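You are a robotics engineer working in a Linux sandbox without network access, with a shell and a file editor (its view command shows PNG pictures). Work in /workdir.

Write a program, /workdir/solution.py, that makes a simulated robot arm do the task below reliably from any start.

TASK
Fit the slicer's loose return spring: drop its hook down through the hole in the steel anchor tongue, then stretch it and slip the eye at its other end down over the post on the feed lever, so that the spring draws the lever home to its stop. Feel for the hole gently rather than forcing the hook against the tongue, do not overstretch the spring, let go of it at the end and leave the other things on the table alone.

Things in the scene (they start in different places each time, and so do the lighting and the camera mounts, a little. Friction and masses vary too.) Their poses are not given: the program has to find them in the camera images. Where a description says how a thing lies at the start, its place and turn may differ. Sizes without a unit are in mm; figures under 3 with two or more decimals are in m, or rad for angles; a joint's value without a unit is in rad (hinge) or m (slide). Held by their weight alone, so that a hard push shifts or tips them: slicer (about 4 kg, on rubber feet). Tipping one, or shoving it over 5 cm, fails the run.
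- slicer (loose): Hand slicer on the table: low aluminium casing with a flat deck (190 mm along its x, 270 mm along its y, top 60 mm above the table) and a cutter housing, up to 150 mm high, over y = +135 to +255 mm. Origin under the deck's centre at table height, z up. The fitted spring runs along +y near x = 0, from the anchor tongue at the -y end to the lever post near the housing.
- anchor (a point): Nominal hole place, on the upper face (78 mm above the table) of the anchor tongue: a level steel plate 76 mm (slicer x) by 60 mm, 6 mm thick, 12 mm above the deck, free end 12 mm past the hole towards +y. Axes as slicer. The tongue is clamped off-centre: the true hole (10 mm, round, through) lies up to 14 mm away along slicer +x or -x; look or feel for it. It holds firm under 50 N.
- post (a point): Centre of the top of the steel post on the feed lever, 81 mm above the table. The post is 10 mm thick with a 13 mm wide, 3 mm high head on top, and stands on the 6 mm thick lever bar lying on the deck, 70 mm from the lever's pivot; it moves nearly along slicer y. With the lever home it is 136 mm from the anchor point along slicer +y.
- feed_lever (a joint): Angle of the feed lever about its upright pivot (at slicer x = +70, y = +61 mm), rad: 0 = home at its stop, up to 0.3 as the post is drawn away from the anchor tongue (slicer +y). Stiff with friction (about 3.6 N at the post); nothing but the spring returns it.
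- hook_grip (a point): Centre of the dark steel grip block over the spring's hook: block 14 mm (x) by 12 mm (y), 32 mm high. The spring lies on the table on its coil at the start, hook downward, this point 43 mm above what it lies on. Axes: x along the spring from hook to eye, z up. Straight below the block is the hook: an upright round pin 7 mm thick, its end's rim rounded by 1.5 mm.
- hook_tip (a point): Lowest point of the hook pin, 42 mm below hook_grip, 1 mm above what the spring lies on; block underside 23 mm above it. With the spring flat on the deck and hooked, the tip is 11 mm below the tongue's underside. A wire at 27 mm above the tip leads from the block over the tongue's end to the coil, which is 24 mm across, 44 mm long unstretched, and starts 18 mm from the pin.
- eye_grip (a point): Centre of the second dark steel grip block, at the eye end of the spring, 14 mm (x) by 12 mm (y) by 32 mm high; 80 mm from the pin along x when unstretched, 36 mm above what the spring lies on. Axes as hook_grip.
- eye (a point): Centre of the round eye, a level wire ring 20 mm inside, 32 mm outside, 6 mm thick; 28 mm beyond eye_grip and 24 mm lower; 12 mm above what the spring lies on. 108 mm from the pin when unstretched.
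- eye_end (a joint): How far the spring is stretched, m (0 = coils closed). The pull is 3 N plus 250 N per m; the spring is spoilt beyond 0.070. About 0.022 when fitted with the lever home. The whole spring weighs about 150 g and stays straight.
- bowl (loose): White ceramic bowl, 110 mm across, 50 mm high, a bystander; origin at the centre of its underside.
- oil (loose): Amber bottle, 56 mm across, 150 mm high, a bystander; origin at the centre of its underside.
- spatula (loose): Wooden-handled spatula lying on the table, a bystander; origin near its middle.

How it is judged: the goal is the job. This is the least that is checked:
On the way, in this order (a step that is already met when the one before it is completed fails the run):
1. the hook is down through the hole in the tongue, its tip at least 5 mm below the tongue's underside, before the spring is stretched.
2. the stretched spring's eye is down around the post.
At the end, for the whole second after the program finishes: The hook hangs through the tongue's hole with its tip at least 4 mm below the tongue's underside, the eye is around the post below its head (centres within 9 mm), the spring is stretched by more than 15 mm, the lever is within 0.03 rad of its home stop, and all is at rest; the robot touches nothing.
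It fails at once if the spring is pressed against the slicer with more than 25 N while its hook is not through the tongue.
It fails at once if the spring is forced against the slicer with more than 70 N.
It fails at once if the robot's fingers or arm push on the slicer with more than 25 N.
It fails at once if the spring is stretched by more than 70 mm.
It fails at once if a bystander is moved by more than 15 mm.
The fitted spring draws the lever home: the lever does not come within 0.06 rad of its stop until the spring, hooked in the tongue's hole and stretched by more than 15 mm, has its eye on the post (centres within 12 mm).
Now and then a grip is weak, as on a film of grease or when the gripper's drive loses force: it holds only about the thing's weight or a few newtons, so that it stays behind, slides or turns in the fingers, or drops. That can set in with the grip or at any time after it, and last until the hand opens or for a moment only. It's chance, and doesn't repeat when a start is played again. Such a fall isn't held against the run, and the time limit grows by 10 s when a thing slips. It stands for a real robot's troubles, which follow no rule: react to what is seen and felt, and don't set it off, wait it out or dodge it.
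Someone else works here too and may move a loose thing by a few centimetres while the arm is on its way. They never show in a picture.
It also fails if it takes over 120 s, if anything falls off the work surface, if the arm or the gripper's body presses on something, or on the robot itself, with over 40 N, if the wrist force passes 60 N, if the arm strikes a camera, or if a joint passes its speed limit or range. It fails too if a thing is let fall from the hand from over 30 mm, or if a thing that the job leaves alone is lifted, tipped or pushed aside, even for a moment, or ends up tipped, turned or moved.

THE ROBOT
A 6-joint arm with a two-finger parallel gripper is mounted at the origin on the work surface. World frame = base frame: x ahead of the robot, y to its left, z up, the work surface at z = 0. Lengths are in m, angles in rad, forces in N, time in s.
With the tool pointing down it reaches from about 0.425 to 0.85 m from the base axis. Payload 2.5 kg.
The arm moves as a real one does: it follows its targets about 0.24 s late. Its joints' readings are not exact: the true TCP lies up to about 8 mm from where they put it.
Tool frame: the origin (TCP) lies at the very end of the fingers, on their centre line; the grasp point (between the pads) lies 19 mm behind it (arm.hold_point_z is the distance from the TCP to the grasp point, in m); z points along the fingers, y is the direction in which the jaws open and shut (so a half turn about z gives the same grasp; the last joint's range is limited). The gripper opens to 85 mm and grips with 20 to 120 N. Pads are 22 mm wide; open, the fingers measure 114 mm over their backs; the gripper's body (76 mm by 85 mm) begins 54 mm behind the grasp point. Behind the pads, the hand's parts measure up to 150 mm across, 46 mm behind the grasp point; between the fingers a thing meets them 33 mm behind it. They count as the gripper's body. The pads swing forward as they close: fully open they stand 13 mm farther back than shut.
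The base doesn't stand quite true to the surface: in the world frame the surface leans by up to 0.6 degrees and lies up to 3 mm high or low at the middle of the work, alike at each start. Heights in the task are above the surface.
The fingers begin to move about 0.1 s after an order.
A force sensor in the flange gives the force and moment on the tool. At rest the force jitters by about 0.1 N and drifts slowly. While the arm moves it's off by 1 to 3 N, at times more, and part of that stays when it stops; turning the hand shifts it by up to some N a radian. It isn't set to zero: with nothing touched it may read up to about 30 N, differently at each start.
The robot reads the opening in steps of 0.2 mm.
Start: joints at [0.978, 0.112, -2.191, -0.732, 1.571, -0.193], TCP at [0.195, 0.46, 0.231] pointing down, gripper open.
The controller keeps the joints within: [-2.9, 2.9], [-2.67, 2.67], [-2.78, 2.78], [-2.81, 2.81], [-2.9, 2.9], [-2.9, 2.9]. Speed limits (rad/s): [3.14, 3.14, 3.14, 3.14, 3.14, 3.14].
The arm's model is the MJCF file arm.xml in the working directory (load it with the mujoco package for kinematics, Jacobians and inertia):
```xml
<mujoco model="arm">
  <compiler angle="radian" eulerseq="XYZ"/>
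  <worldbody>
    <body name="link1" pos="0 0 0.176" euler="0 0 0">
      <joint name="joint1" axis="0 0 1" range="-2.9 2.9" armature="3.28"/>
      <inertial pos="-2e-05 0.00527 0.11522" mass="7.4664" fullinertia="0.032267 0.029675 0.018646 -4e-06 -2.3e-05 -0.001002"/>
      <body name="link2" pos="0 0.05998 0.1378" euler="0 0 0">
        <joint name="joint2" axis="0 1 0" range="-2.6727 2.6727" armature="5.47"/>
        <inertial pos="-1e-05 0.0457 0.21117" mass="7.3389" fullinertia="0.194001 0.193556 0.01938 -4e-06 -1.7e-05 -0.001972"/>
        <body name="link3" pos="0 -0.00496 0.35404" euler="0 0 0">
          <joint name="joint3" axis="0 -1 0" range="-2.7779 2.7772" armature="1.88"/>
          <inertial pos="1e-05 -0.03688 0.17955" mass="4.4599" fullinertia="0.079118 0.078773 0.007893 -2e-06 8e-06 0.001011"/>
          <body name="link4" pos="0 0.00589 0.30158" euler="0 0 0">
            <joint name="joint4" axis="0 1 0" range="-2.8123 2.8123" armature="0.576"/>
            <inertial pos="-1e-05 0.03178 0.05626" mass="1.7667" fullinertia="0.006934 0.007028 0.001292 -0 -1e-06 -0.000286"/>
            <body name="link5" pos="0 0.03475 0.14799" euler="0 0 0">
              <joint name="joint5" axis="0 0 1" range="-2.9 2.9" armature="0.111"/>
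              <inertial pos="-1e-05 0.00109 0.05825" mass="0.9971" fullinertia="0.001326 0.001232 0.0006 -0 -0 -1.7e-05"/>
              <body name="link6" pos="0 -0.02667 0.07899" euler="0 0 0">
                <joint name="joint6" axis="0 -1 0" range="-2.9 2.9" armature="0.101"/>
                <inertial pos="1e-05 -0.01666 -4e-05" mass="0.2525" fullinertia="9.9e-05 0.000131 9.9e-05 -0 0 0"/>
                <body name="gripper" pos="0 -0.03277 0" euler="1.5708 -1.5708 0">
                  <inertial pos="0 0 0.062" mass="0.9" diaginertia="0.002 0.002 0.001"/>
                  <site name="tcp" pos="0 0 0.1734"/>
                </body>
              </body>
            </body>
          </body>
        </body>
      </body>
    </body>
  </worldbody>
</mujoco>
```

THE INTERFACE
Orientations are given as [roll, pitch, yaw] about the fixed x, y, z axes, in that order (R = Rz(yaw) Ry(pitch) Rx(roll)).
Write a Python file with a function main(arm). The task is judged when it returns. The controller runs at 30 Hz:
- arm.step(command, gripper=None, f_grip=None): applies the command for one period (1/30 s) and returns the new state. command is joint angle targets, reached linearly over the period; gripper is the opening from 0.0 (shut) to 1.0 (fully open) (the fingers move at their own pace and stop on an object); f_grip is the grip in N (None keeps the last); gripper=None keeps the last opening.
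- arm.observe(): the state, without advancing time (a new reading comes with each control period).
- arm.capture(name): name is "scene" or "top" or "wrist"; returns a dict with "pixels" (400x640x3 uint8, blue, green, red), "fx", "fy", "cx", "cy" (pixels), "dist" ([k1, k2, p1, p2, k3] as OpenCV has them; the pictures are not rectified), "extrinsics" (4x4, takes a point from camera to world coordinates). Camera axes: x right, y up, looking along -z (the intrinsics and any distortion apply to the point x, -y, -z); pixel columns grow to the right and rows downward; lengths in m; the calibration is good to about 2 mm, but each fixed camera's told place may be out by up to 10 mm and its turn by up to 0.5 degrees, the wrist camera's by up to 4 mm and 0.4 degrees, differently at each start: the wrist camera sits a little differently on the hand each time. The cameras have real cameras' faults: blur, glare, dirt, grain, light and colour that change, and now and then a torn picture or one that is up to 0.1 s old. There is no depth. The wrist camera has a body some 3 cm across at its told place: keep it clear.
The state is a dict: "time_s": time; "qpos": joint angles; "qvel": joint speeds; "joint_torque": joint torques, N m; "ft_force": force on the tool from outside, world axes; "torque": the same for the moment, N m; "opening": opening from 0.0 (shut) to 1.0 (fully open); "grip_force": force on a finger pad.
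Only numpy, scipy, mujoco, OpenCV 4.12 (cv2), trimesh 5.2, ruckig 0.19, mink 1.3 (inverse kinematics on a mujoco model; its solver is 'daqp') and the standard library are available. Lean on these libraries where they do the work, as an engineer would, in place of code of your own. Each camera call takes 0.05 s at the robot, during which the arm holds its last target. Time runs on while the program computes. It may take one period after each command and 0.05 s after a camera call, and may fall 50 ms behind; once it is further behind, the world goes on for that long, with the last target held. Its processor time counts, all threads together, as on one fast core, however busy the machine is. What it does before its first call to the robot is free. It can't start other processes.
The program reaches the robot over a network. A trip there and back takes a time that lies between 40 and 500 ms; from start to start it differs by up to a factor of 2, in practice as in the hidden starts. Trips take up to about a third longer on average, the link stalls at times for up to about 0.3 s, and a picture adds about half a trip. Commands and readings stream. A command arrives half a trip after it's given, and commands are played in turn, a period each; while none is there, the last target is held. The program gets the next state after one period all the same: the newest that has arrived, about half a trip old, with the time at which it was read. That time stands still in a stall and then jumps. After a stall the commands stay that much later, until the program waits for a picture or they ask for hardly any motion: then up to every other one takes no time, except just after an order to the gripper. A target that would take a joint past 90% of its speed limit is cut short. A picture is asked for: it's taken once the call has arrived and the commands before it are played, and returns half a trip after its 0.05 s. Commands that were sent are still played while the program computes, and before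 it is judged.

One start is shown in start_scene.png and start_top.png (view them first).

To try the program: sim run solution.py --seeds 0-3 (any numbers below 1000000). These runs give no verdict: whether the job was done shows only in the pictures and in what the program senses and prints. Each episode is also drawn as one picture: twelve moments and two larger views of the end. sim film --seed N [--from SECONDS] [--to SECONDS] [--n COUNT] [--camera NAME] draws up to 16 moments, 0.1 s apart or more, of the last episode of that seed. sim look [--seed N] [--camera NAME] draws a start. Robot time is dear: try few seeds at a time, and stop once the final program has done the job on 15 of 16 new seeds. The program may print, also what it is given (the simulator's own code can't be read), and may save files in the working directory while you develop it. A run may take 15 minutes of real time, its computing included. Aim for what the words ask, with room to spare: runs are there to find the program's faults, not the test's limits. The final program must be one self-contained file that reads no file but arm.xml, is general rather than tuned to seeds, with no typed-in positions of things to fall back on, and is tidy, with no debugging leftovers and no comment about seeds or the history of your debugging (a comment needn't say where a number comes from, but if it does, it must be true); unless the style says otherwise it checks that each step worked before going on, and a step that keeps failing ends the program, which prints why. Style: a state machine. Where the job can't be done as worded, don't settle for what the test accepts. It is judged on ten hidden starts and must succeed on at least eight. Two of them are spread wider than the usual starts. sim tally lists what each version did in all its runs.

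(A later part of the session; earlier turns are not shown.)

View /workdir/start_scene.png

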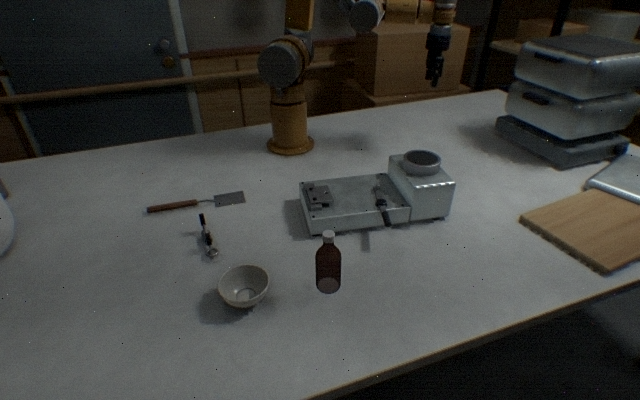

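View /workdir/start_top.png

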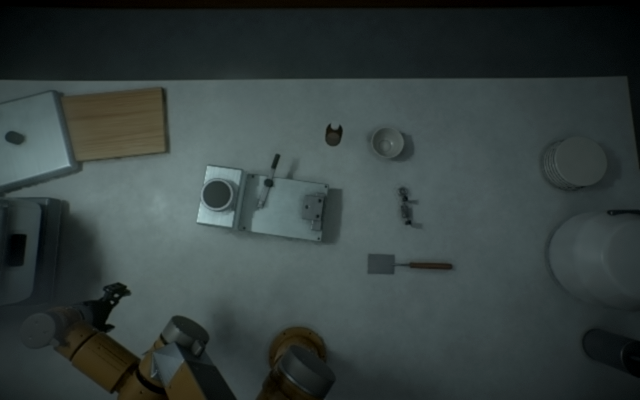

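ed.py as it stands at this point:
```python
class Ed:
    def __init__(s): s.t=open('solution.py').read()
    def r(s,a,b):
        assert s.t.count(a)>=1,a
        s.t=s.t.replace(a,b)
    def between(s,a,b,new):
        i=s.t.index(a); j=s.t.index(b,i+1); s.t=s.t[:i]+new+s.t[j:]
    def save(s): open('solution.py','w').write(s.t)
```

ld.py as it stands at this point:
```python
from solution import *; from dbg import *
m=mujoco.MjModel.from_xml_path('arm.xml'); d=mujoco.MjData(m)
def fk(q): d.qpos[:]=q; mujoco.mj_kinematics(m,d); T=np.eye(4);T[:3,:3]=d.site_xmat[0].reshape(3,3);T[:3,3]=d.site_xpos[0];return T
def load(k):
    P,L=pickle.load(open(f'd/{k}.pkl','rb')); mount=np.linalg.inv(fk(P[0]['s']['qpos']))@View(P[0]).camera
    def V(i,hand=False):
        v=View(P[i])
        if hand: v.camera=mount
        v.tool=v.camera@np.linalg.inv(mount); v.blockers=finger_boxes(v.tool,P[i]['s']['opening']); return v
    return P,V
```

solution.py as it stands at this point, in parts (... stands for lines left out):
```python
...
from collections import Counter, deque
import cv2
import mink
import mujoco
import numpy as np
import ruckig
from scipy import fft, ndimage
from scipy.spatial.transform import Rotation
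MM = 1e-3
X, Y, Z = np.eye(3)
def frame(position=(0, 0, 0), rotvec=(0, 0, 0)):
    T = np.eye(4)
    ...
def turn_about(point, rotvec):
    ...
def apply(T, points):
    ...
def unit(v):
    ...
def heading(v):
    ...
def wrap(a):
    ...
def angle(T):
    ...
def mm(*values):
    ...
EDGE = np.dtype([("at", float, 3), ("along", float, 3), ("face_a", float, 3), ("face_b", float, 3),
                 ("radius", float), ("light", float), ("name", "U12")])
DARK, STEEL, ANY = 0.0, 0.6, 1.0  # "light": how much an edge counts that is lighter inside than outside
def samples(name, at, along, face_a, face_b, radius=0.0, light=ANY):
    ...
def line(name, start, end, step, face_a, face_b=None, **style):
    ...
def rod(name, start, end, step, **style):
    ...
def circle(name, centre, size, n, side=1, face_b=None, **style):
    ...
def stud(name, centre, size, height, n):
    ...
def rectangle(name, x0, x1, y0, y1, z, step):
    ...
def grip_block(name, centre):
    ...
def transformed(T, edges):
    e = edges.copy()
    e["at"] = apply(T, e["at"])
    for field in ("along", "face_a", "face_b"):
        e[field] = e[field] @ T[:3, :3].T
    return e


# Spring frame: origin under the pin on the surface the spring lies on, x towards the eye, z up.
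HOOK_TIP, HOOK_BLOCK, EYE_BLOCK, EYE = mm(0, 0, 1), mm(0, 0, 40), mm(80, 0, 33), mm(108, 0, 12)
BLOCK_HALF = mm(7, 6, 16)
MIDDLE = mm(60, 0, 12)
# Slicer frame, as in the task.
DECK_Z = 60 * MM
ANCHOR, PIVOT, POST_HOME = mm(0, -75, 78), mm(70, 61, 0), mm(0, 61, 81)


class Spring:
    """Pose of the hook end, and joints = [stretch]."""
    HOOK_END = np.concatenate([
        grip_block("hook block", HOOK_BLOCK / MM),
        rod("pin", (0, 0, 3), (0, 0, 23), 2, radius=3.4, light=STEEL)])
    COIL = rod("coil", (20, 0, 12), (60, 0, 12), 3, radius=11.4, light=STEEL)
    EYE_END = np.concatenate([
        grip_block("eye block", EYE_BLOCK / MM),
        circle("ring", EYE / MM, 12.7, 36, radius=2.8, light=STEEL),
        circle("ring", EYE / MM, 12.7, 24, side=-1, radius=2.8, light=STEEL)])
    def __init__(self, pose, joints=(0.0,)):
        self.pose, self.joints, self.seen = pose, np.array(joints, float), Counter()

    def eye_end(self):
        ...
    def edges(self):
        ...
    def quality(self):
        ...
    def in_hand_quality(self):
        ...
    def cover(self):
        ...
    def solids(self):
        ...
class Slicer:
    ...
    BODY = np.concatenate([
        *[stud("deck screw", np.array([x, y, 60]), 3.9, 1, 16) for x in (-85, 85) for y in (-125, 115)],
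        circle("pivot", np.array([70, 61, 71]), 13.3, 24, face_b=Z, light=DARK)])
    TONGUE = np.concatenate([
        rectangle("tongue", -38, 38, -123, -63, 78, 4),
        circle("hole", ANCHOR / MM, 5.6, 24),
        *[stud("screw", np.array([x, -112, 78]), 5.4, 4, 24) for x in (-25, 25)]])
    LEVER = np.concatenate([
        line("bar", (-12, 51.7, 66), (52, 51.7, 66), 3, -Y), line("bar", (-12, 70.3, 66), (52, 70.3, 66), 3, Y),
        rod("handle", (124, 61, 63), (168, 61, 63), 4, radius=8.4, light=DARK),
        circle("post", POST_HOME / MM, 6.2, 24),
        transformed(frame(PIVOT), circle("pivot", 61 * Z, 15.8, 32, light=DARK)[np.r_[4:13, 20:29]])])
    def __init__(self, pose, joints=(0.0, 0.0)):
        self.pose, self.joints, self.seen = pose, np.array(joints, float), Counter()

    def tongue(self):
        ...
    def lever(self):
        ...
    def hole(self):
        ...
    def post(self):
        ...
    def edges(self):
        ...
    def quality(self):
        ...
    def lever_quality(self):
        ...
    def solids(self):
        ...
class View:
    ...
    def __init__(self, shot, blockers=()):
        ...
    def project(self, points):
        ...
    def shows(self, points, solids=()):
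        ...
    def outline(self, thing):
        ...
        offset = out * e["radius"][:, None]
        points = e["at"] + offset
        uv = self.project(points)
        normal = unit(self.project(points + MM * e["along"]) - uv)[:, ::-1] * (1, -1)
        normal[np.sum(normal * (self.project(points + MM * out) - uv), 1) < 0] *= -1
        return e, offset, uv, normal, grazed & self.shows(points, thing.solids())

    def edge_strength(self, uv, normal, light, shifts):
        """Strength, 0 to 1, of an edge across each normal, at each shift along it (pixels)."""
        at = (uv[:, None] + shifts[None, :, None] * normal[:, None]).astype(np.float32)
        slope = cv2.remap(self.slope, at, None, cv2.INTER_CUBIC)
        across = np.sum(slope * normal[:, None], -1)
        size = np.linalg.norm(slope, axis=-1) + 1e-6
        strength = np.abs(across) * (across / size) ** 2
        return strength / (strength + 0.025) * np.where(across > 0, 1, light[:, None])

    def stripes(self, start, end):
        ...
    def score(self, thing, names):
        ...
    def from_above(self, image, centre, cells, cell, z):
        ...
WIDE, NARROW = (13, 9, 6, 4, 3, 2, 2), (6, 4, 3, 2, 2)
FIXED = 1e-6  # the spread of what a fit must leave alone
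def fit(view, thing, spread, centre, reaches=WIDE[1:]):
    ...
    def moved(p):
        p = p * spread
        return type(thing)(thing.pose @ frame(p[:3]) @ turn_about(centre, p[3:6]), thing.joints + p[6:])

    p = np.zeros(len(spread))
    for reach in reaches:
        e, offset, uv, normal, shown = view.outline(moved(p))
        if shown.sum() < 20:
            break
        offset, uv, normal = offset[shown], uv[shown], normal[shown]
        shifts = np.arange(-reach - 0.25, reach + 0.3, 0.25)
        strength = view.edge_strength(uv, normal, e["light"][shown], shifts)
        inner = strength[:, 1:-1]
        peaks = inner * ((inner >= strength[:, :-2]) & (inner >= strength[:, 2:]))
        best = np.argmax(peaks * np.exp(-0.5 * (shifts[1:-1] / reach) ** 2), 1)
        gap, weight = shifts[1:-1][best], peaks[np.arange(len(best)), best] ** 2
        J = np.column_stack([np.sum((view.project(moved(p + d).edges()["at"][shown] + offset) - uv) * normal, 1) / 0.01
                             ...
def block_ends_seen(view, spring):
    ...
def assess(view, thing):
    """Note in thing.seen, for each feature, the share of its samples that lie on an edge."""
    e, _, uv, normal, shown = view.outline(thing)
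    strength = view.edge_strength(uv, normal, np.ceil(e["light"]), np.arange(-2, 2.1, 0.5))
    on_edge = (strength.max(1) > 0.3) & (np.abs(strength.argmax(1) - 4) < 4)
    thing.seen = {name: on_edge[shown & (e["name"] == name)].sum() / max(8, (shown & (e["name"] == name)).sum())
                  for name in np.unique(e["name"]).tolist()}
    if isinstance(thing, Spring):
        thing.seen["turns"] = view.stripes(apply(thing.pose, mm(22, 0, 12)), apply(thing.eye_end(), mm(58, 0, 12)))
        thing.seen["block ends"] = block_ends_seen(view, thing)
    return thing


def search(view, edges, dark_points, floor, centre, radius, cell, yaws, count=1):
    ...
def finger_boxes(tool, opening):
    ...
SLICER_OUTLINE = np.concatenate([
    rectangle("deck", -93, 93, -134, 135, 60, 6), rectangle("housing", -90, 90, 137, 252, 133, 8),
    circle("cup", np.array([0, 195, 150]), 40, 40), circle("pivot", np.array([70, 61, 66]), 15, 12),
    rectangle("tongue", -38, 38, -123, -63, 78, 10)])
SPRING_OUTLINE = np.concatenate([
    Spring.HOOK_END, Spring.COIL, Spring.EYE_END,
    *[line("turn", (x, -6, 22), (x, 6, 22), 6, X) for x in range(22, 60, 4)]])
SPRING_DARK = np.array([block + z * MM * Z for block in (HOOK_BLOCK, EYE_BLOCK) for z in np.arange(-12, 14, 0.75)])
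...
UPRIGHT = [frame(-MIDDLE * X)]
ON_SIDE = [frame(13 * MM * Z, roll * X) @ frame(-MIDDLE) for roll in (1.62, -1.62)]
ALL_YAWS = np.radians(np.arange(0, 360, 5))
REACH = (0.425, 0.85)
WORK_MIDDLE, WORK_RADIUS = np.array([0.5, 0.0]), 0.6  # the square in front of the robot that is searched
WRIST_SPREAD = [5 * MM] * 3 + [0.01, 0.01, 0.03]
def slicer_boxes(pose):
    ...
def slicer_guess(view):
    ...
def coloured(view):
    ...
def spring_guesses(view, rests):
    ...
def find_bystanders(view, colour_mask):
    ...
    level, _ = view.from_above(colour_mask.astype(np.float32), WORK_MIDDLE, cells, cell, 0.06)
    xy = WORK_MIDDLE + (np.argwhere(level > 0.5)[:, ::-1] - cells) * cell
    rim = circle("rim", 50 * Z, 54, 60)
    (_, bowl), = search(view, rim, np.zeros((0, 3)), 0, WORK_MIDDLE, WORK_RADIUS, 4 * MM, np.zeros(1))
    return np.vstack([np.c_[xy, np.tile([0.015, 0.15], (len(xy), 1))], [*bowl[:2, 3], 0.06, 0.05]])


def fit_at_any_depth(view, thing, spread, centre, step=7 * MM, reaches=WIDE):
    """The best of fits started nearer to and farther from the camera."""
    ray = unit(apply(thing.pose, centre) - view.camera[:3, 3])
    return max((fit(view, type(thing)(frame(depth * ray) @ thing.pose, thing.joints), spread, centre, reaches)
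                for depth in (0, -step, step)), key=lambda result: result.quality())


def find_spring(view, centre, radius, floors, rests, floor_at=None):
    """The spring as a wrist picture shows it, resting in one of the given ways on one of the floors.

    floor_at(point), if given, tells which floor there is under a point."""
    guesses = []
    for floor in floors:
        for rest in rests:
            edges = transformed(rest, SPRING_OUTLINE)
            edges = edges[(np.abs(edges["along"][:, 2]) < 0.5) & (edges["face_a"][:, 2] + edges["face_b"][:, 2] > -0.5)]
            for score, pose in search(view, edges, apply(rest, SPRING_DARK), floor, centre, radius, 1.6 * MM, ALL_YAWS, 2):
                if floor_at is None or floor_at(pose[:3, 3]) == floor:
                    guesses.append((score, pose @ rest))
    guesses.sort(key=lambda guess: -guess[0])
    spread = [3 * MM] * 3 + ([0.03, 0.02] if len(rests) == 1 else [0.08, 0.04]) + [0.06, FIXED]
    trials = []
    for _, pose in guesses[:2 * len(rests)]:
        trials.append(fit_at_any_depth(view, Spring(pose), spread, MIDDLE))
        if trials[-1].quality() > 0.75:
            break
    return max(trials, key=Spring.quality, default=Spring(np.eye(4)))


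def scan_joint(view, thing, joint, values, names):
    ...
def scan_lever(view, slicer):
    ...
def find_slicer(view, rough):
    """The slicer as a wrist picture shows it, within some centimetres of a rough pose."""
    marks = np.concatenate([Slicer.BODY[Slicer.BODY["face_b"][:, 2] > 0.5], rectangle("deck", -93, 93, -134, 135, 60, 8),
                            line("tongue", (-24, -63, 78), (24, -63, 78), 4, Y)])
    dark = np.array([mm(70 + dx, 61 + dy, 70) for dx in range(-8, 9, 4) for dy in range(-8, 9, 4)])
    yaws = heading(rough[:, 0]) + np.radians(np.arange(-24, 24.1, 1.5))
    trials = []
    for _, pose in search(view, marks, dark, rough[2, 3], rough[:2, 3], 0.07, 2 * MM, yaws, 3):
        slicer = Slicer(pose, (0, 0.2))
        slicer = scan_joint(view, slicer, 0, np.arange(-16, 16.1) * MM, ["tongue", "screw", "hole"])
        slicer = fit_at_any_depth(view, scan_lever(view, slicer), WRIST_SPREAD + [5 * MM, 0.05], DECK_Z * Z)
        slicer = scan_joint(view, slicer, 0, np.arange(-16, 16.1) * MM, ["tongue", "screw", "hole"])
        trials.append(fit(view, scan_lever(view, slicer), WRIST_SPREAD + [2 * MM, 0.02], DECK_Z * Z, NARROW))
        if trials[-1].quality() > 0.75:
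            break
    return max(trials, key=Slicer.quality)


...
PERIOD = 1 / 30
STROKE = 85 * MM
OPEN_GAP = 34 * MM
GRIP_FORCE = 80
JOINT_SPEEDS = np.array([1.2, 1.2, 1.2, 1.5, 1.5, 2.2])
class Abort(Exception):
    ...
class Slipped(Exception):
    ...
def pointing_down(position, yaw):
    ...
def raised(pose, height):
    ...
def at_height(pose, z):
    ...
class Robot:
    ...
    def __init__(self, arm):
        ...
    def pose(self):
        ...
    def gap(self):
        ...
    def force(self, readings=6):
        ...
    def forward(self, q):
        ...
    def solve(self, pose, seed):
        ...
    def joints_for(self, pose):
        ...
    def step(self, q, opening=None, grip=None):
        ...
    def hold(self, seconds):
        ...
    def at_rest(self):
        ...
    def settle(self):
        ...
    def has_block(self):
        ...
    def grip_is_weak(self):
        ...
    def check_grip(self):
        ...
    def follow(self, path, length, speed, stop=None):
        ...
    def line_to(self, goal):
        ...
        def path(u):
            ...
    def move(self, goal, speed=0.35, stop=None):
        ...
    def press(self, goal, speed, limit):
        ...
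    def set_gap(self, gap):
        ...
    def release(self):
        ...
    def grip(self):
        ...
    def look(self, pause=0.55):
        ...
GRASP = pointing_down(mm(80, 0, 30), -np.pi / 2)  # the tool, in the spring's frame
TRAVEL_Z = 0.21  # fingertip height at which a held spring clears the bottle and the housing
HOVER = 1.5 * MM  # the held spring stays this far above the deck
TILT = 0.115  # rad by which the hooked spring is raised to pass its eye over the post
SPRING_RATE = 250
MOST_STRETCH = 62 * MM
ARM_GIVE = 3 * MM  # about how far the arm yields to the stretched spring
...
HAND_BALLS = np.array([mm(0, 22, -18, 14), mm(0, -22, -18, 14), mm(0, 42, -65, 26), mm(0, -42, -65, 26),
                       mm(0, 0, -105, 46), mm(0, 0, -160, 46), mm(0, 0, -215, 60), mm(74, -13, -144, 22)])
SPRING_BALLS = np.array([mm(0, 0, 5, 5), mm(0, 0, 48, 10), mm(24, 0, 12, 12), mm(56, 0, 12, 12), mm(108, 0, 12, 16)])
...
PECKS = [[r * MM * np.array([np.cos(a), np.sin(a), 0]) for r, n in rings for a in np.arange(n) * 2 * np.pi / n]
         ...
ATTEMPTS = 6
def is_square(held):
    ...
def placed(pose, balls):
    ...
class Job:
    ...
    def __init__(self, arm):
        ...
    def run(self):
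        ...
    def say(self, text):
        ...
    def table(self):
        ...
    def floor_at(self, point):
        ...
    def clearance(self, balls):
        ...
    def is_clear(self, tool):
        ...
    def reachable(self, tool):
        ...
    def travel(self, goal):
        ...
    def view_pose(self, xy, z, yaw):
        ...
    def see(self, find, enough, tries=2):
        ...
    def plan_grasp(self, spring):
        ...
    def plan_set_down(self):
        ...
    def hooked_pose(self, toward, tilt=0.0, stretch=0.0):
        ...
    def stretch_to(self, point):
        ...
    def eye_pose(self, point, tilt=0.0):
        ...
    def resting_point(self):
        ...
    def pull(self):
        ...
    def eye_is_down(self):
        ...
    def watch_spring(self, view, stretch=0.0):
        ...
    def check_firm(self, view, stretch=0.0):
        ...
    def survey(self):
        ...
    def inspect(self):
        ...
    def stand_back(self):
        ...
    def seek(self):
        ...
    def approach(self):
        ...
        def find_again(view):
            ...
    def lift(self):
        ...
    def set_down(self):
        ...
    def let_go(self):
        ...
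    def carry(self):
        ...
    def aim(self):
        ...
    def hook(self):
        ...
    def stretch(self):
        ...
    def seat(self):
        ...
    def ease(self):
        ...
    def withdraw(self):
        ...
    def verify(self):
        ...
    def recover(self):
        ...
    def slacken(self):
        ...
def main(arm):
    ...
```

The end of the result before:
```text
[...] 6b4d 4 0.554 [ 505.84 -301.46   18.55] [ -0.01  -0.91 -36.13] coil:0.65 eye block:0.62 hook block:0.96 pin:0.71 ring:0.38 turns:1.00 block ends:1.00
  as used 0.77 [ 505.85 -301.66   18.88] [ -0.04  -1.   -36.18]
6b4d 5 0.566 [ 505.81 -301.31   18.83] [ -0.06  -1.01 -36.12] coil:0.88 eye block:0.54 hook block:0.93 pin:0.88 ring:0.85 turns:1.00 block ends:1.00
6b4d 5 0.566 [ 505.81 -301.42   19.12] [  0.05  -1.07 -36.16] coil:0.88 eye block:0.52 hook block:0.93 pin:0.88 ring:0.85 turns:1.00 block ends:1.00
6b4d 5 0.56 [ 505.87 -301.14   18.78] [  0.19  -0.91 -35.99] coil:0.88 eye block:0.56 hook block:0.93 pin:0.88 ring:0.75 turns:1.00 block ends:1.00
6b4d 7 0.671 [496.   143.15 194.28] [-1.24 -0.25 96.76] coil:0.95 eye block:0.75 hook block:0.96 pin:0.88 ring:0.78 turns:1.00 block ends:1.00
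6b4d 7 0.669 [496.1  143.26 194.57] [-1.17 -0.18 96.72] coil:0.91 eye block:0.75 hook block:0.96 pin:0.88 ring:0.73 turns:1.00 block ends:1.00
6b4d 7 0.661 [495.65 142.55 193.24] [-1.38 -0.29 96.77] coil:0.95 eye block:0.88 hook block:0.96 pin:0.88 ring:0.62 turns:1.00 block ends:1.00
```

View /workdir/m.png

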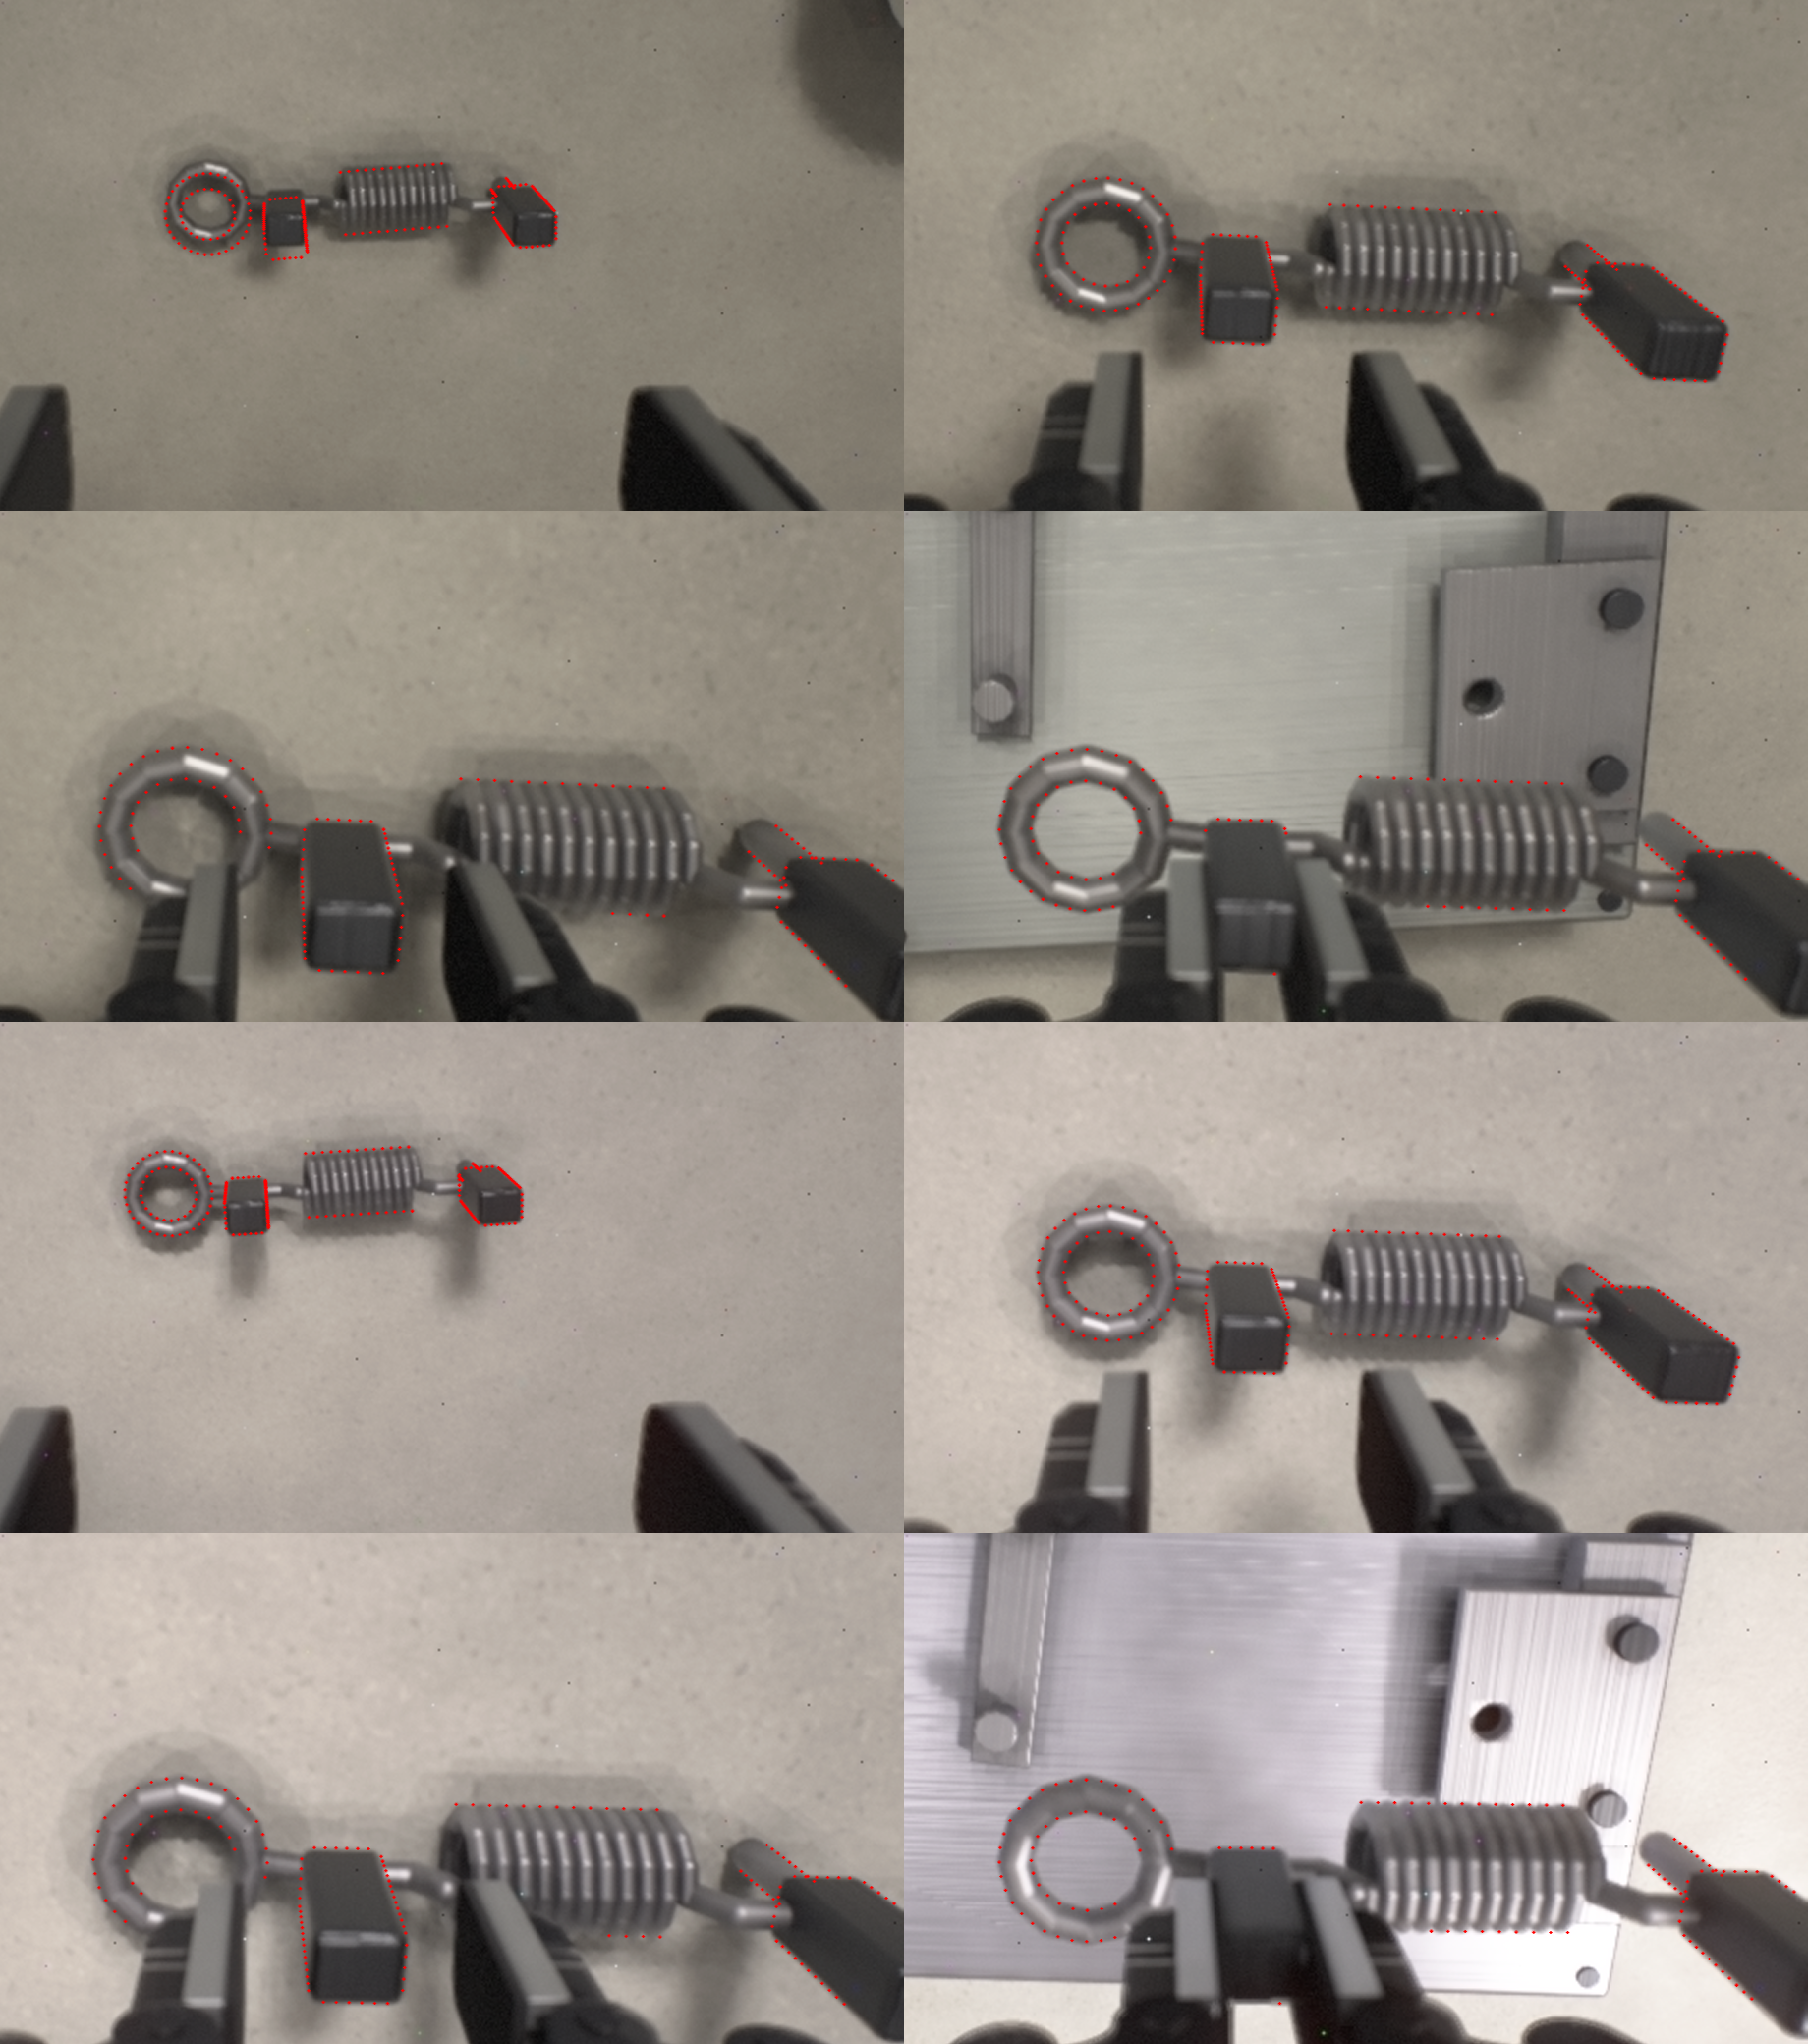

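```bash
cd /workdir; python - <<'E'
from ed import *
e=Ed()
e.r('''        gap, weight = shifts[1:-1][best], peaks[np.arange(len(best)), best] ** 2
''','''        gap = shifts[1:-1][best]
        weight = peaks[np.arange(len(best)), best] ** 2 * view.foreshortening(e[shown])
''')
e.r('''    def edge_strength(self''','''    def foreshortening(self, edges):
        """1 for an edge seen from the side, 0 for one seen end on, whose samples crowd together."""
        return np.linalg.norm(np.cross(edges["along"], unit(self.camera[:3, 3] - edges["at"])), axis=1)

    def edge_strength(self''')
e.between('def fit_at_any_depth','def find_spring','''def best_fit(view, thing, spread, centre, step=5 * MM, reaches=WIDE):
    """Fit, then try to better the result from starts that are a step nearer, farther or swung aside.

    A single fit can settle on the wrong edges, such as the ring's inner rim for its outer one."""
    best = fit(view, thing, spread, centre, reaches)
    ray = unit(apply(thing.pose, centre) - view.camera[:3, 3])
    kicks = [frame(sign * step * ray) for sign in (1, -1)]
    kicks += [turn_about(apply(thing.pose, pivot), sign * 0.035 * thing.pose[:3, 2])
              for pivot in thing.ENDS for sign in (1, -1)]
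    for _ in range(2):
        trials = [fit(view, type(thing)(kick @ best.pose, best.joints), spread, centre, NARROW) for kick in kicks]
        before, best = best, max([best, *trials], key=lambda trial: trial.match)
        if best.match < before.match + 0.02:
            break
    return best


''')
e.r('fit_at_any_depth','best_fit')
e.r('''    HOOK_END = np''','''    ENDS = (HOOK_TIP, EYE)
    HOOK_END = np''')
e.r('''    BODY = np''','''    ENDS = ()
    BODY = np''')
e.r('''np.array(joints, float), Counter()
''','''np.array(joints, float), Counter()
        self.match = 0.0
''')
e.r('''    """Note in thing.seen, for each feature, the share of its samples that lie on an edge."""''','''    """Note in thing.seen the share of each feature's samples that lie on an edge, and in thing.match
    the mean strength of the edges under the features."""''')
e.r('''    if isinstance(thing, Spring):
''','''    under = view.edge_strength(uv, normal, e["light"], np.array([-0.5, 0.5])).mean(1)
    weight = shown * view.foreshortening(e)
    parts = [weight * (e["name"] == name) for name in thing.seen]
    thing.match = np.mean([part @ under / (part.sum() + 4) for part in parts])
    if isinstance(thing, Spring):
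''')
e.r('WRIST_SPREAD + [5 * MM, 0.05], DECK_Z * Z)','WRIST_SPREAD + [5 * MM, 0.05], DECK_Z * Z, 7 * MM)')
e.save()
E
cat > bench.py <<'E'
from ld import *
import importlib.util,glob,sys
from multiprocessing import Pool
sp=importlib.util.spec_from_file_location('old','d/v2.py'); old=importlib.util.module_from_spec(sp); sp.loader.exec_module(old)
pts=np.array([HOOK_TIP,EYE])
def job(k):
    rng=np.random.default_rng(1); P,V=load(k); out=[]
    gap=[p['s']['opening']*85 for p in P]; g=next(i for i in range(3,len(P)) if gap[i]<15)
    base=V(g-1).tool@np.linalg.inv(GRASP)
    if assess(V(g-1),fit(V(g-1),Spring(base),[.003]*3+[.03,.02,.03,1e-6],MIDDLE)).quality()<.5: return []
    for name,i in (('hover',g-2),('down',g-1),('lift',g),('carry',g+2 if k in('ce73','a2a8','f602','e1db','453c','86c0','5dbd') else g+1)):
        if i>=len(P) or name=='carry' and gap[i]>15: continue
        v=V(i); S=base if i<g else v.tool@np.linalg.inv(GRASP); spread=[.004]*3+[.02,.015,.04,1e-6]
        st=lambda T,a:Spring(T@frame(rng.uniform(-1,1,3)*a*[.002,.002,.004])@turn_about(MIDDLE,rng.uniform(-1,1,3)*a*[.015,.01,.045]))
        ref=max((fit(v,st(S,1.2),spread,MIDDLE,WIDE) for n in range(25)),key=lambda s:s.match)
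        en=[];eo=[];t=0
        for n in range(8):
            s=st(ref.pose,1); t0=time.process_time(); a=best_fit(v,s,spread,MIDDLE); t+=time.process_time()-t0; b=old.fit_at_any_depth(v,old.Spring(s.pose),spread,MIDDLE)
            en.append(np.abs(apply(a.pose,pts)-apply(ref.pose,pts)).max()*1e3); eo.append(np.abs(apply(b.pose,pts)-apply(ref.pose,pts)).max()*1e3)
        ref_t=apply(np.linalg.inv(V(max(i,g-1)).tool)@ref.pose,HOOK_TIP)*1e3
        out.append((k,name,max(en),sum(x>2 for x in en),sum(x>2 for x in eo),t/8,ref_t,ref.quality(),ref.in_hand_quality()))
    return out
ks=[f[2:6] for f in glob.glob('d/????.pkl')]
R=sum(Pool(4).map(job,ks),[])
for r in R: print(r[0],r[1],'worst %.1f bad new %d old %d  t %.2f'%r[2:6],r[6],'q %.2f %.2f'%r[7:])
print(sum(r[3] for r in R),sum(r[4] for r in R),8*len(R))
E
OMP_NUM_THREADS=1 OPENBLAS_NUM_THREADS=1 python bench.py
```

```text
453c hover worst 0.4 bad new 0 old 0  t 0.15 [ 0.29 79.38 30.34] q 0.85 0.98
453c down worst 0.2 bad new 0 old 0  t 0.14 [-0.04 79.63 30.54] q 0.87 0.95
453c lift worst 0.8 bad new 0 old 0  t 0.14 [-0.01 79.81 30.01] q 0.84 0.99
453c carry worst 0.4 bad new 0 old 0  t 0.14 [ 0.3  79.74 29.44] q 0.86 1.00
5dbd hover worst 0.2 bad new 0 old 0  t 0.15 [ 0.31 79.94 29.21] q 0.86 0.98
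5dbd down worst 0.2 bad new 0 old 0  t 0.14 [ 0.33 79.64 28.85] q 0.86 0.96
5dbd lift worst 1.0 bad new 0 old 0  t 0.14 [ 0.41 78.29 28.43] q 0.83 0.96
5dbd carry worst 0.7 bad new 0 old 0  t 0.14 [ 0.23 78.2  28.43] q 0.83 0.96
f99f hover worst 0.1 bad new 0 old 0  t 0.15 [ 0.6  80.02 28.38] q 0.81 0.97
f99f down worst 0.3 bad new 0 old 0  t 0.14 [ 0.39 79.94 28.03] q 0.81 0.98
f99f lift worst 0.9 bad new 0 old 0  t 0.15 [ 0.14 76.94 28.97] q 0.82 0.98
f99f carry worst 0.5 bad new 0 old 0  t 0.14 [ 0.67 76.91 29.05] q 0.82 0.99
a2a8 hover worst 0.4 bad new 0 old 0  t 0.15 [-0.06 79.34 29.8 ] q 0.77 1.00
a2a8 down worst 0.4 bad new 0 old 0  t 0.14 [ 0.1  79.89 30.04] q 0.77 0.98
a2a8 lift worst 0.6 bad new 0 old 0  t 0.13 [ 0.3  76.81 29.19] q 0.73 0.95
a2a8 carry worst 0.9 bad new 0 old 0  t 0.14 [ 0.25 76.81 29.57] q 0.83 0.98
950c hover worst 3.8 bad new 8 old 1  t 0.27 [ 0.18 80.15 27.3 ] q 0.76 0.74
950c down worst 0.5 bad new 0 old 0  t 0.14 [ 0.54 79.57 27.02] q 0.76 0.96
950c lift worst 0.4 bad new 0 old 0  t 0.14 [ 1.36 79.06 28.11] q 0.86 0.96
950c carry worst 0.4 bad new 0 old 0  t 0.14 [ 1.37 78.9  28.18] q 0.92 0.94
9f9a hover worst 0.2 bad new 0 old 0  t 0.15 [ 0.45 80.28 28.14] q 0.86 0.98
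9f9a down worst 0.4 bad new 0 old 0  t 0.14 [ 0.19 80.06 28.6 ] q 0.85 0.96
9f9a lift worst 0.7 bad new 0 old 0  t 0.13 [ 0.04 78.42 28.93] q 0.86 0.99
9f9a carry worst 0.5 bad new 0 old 0  t 0.13 [ 0.42 78.19 28.93] q 0.82 0.98
ce73 hover worst 0.2 bad new 0 old 0  t 0.15 [ 0.65 79.9  28.28] q 0.79 0.98
ce73 down worst 1.0 bad new 0 old 0  t 0.14 [-0.11 80.65 29.48] q 0.76 0.92
ce73 lift worst 0.5 bad new 0 old 2  t 0.14 [ 0.59 79.29 29.26] q 0.76 0.94
ce73 carry worst 0.5 bad new 0 old 0  t 0.13 [ 0.68 79.2  29.56] q 0.90 1.00
4670 hover worst 5.2 bad new 8 old 0  t 0.27 [-0.18 80.32 28.49] q 0.80 0.74
4670 down worst 0.2 bad new 0 old 0  t 0.14 [ 0.7  79.13 27.7 ] q 0.76 0.96
4670 lift worst 0.7 bad new 0 old 0  t 0.15 [ 1.79 78.59 27.83] q 0.90 0.94
4670 carry worst 0.7 bad new 0 old 0  t 0.14 [ 2.13 78.31 26.89] q 0.90 0.98
6b4d hover worst 0.4 bad new 0 old 2  t 0.15 [ 0.93 78.55 27.96] q 0.74 0.98
6b4d down worst 0.3 bad new 0 old 0  t 0.14 [ 0.75 78.65 27.96] q 0.83 0.96
6b4d lift worst 0.7 bad new 0 old 0  t 0.13 [ 1.76 79.33 27.8 ] q 0.95 0.96
6b4d carry worst 0.4 bad new 0 old 0  t 0.14 [ 2.   78.99 27.53] q 0.90 0.98
f602 hover worst 0.3 bad new 0 old 0  t 0.15 [ 0.27 79.56 30.16] q 0.89 0.98
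f602 down worst 0.2 bad new 0 old 0  t 0.14 [ 0.   79.71 30.35] q 0.85 0.97
f602 lift worst 0.7 bad new 0 old 0  t 0.13 [-0.05 79.61 29.78] q 0.88 0.98
f602 carry worst 0.9 bad new 0 old 0  t 0.14 [ 0.17 79.56 29.72] q 0.81 0.96
86c0 hover worst 0.7 bad new 0 old 0  t 0.15 [ 0.34 79.63 29.32] q 0.73 0.99
86c0 down worst 1.5 bad new 0 old 0  t 0.14 [-0.31 80.62 30.88] q 0.72 0.96
86c0 lift worst 0.9 bad new 0 old 0  t 0.14 [ 0.65 79.66 29.  ] q 0.70 0.94
86c0 carry worst 0.6 bad new 0 old 0  t 0.14 [ 0.58 79.85 29.12] q 0.84 0.98
e1db hover worst 0.3 bad new 0 old 0  t 0.15 [ 0.41 80.04 29.16] q 0.86 0.98
e1db down worst 0.2 bad new 0 old 0  t 0.14 [ 0.23 80.15 29.09] q 0.87 0.98
e1db lift worst 0.6 bad new 0 old 0  t 0.14 [ 0.21 79.5  29.33] q 0.87 0.98
e1db carry worst 0.4 bad new 0 old 0  t 0.13 [ 0.62 79.26 29.01] q 0.83 0.94
6b44 hover worst 0.3 bad new 0 old 0  t 0.14 [ 0.55 79.8  29.37] q 0.86 0.98
6b44 down worst 0.2 bad new 0 old 0  t 0.14 [ 0.36 79.64 29.14] q 0.90 0.98
6b44 lift worst 0.6 bad new 0 old 1  t 0.14 [ 0.45 80.91 29.62] q 0.84 0.96
6b44 carry worst 1.0 bad new 0 old 0  t 0.13 [ 0.61 80.95 30.04] q 0.82 0.96
16 6 416
```

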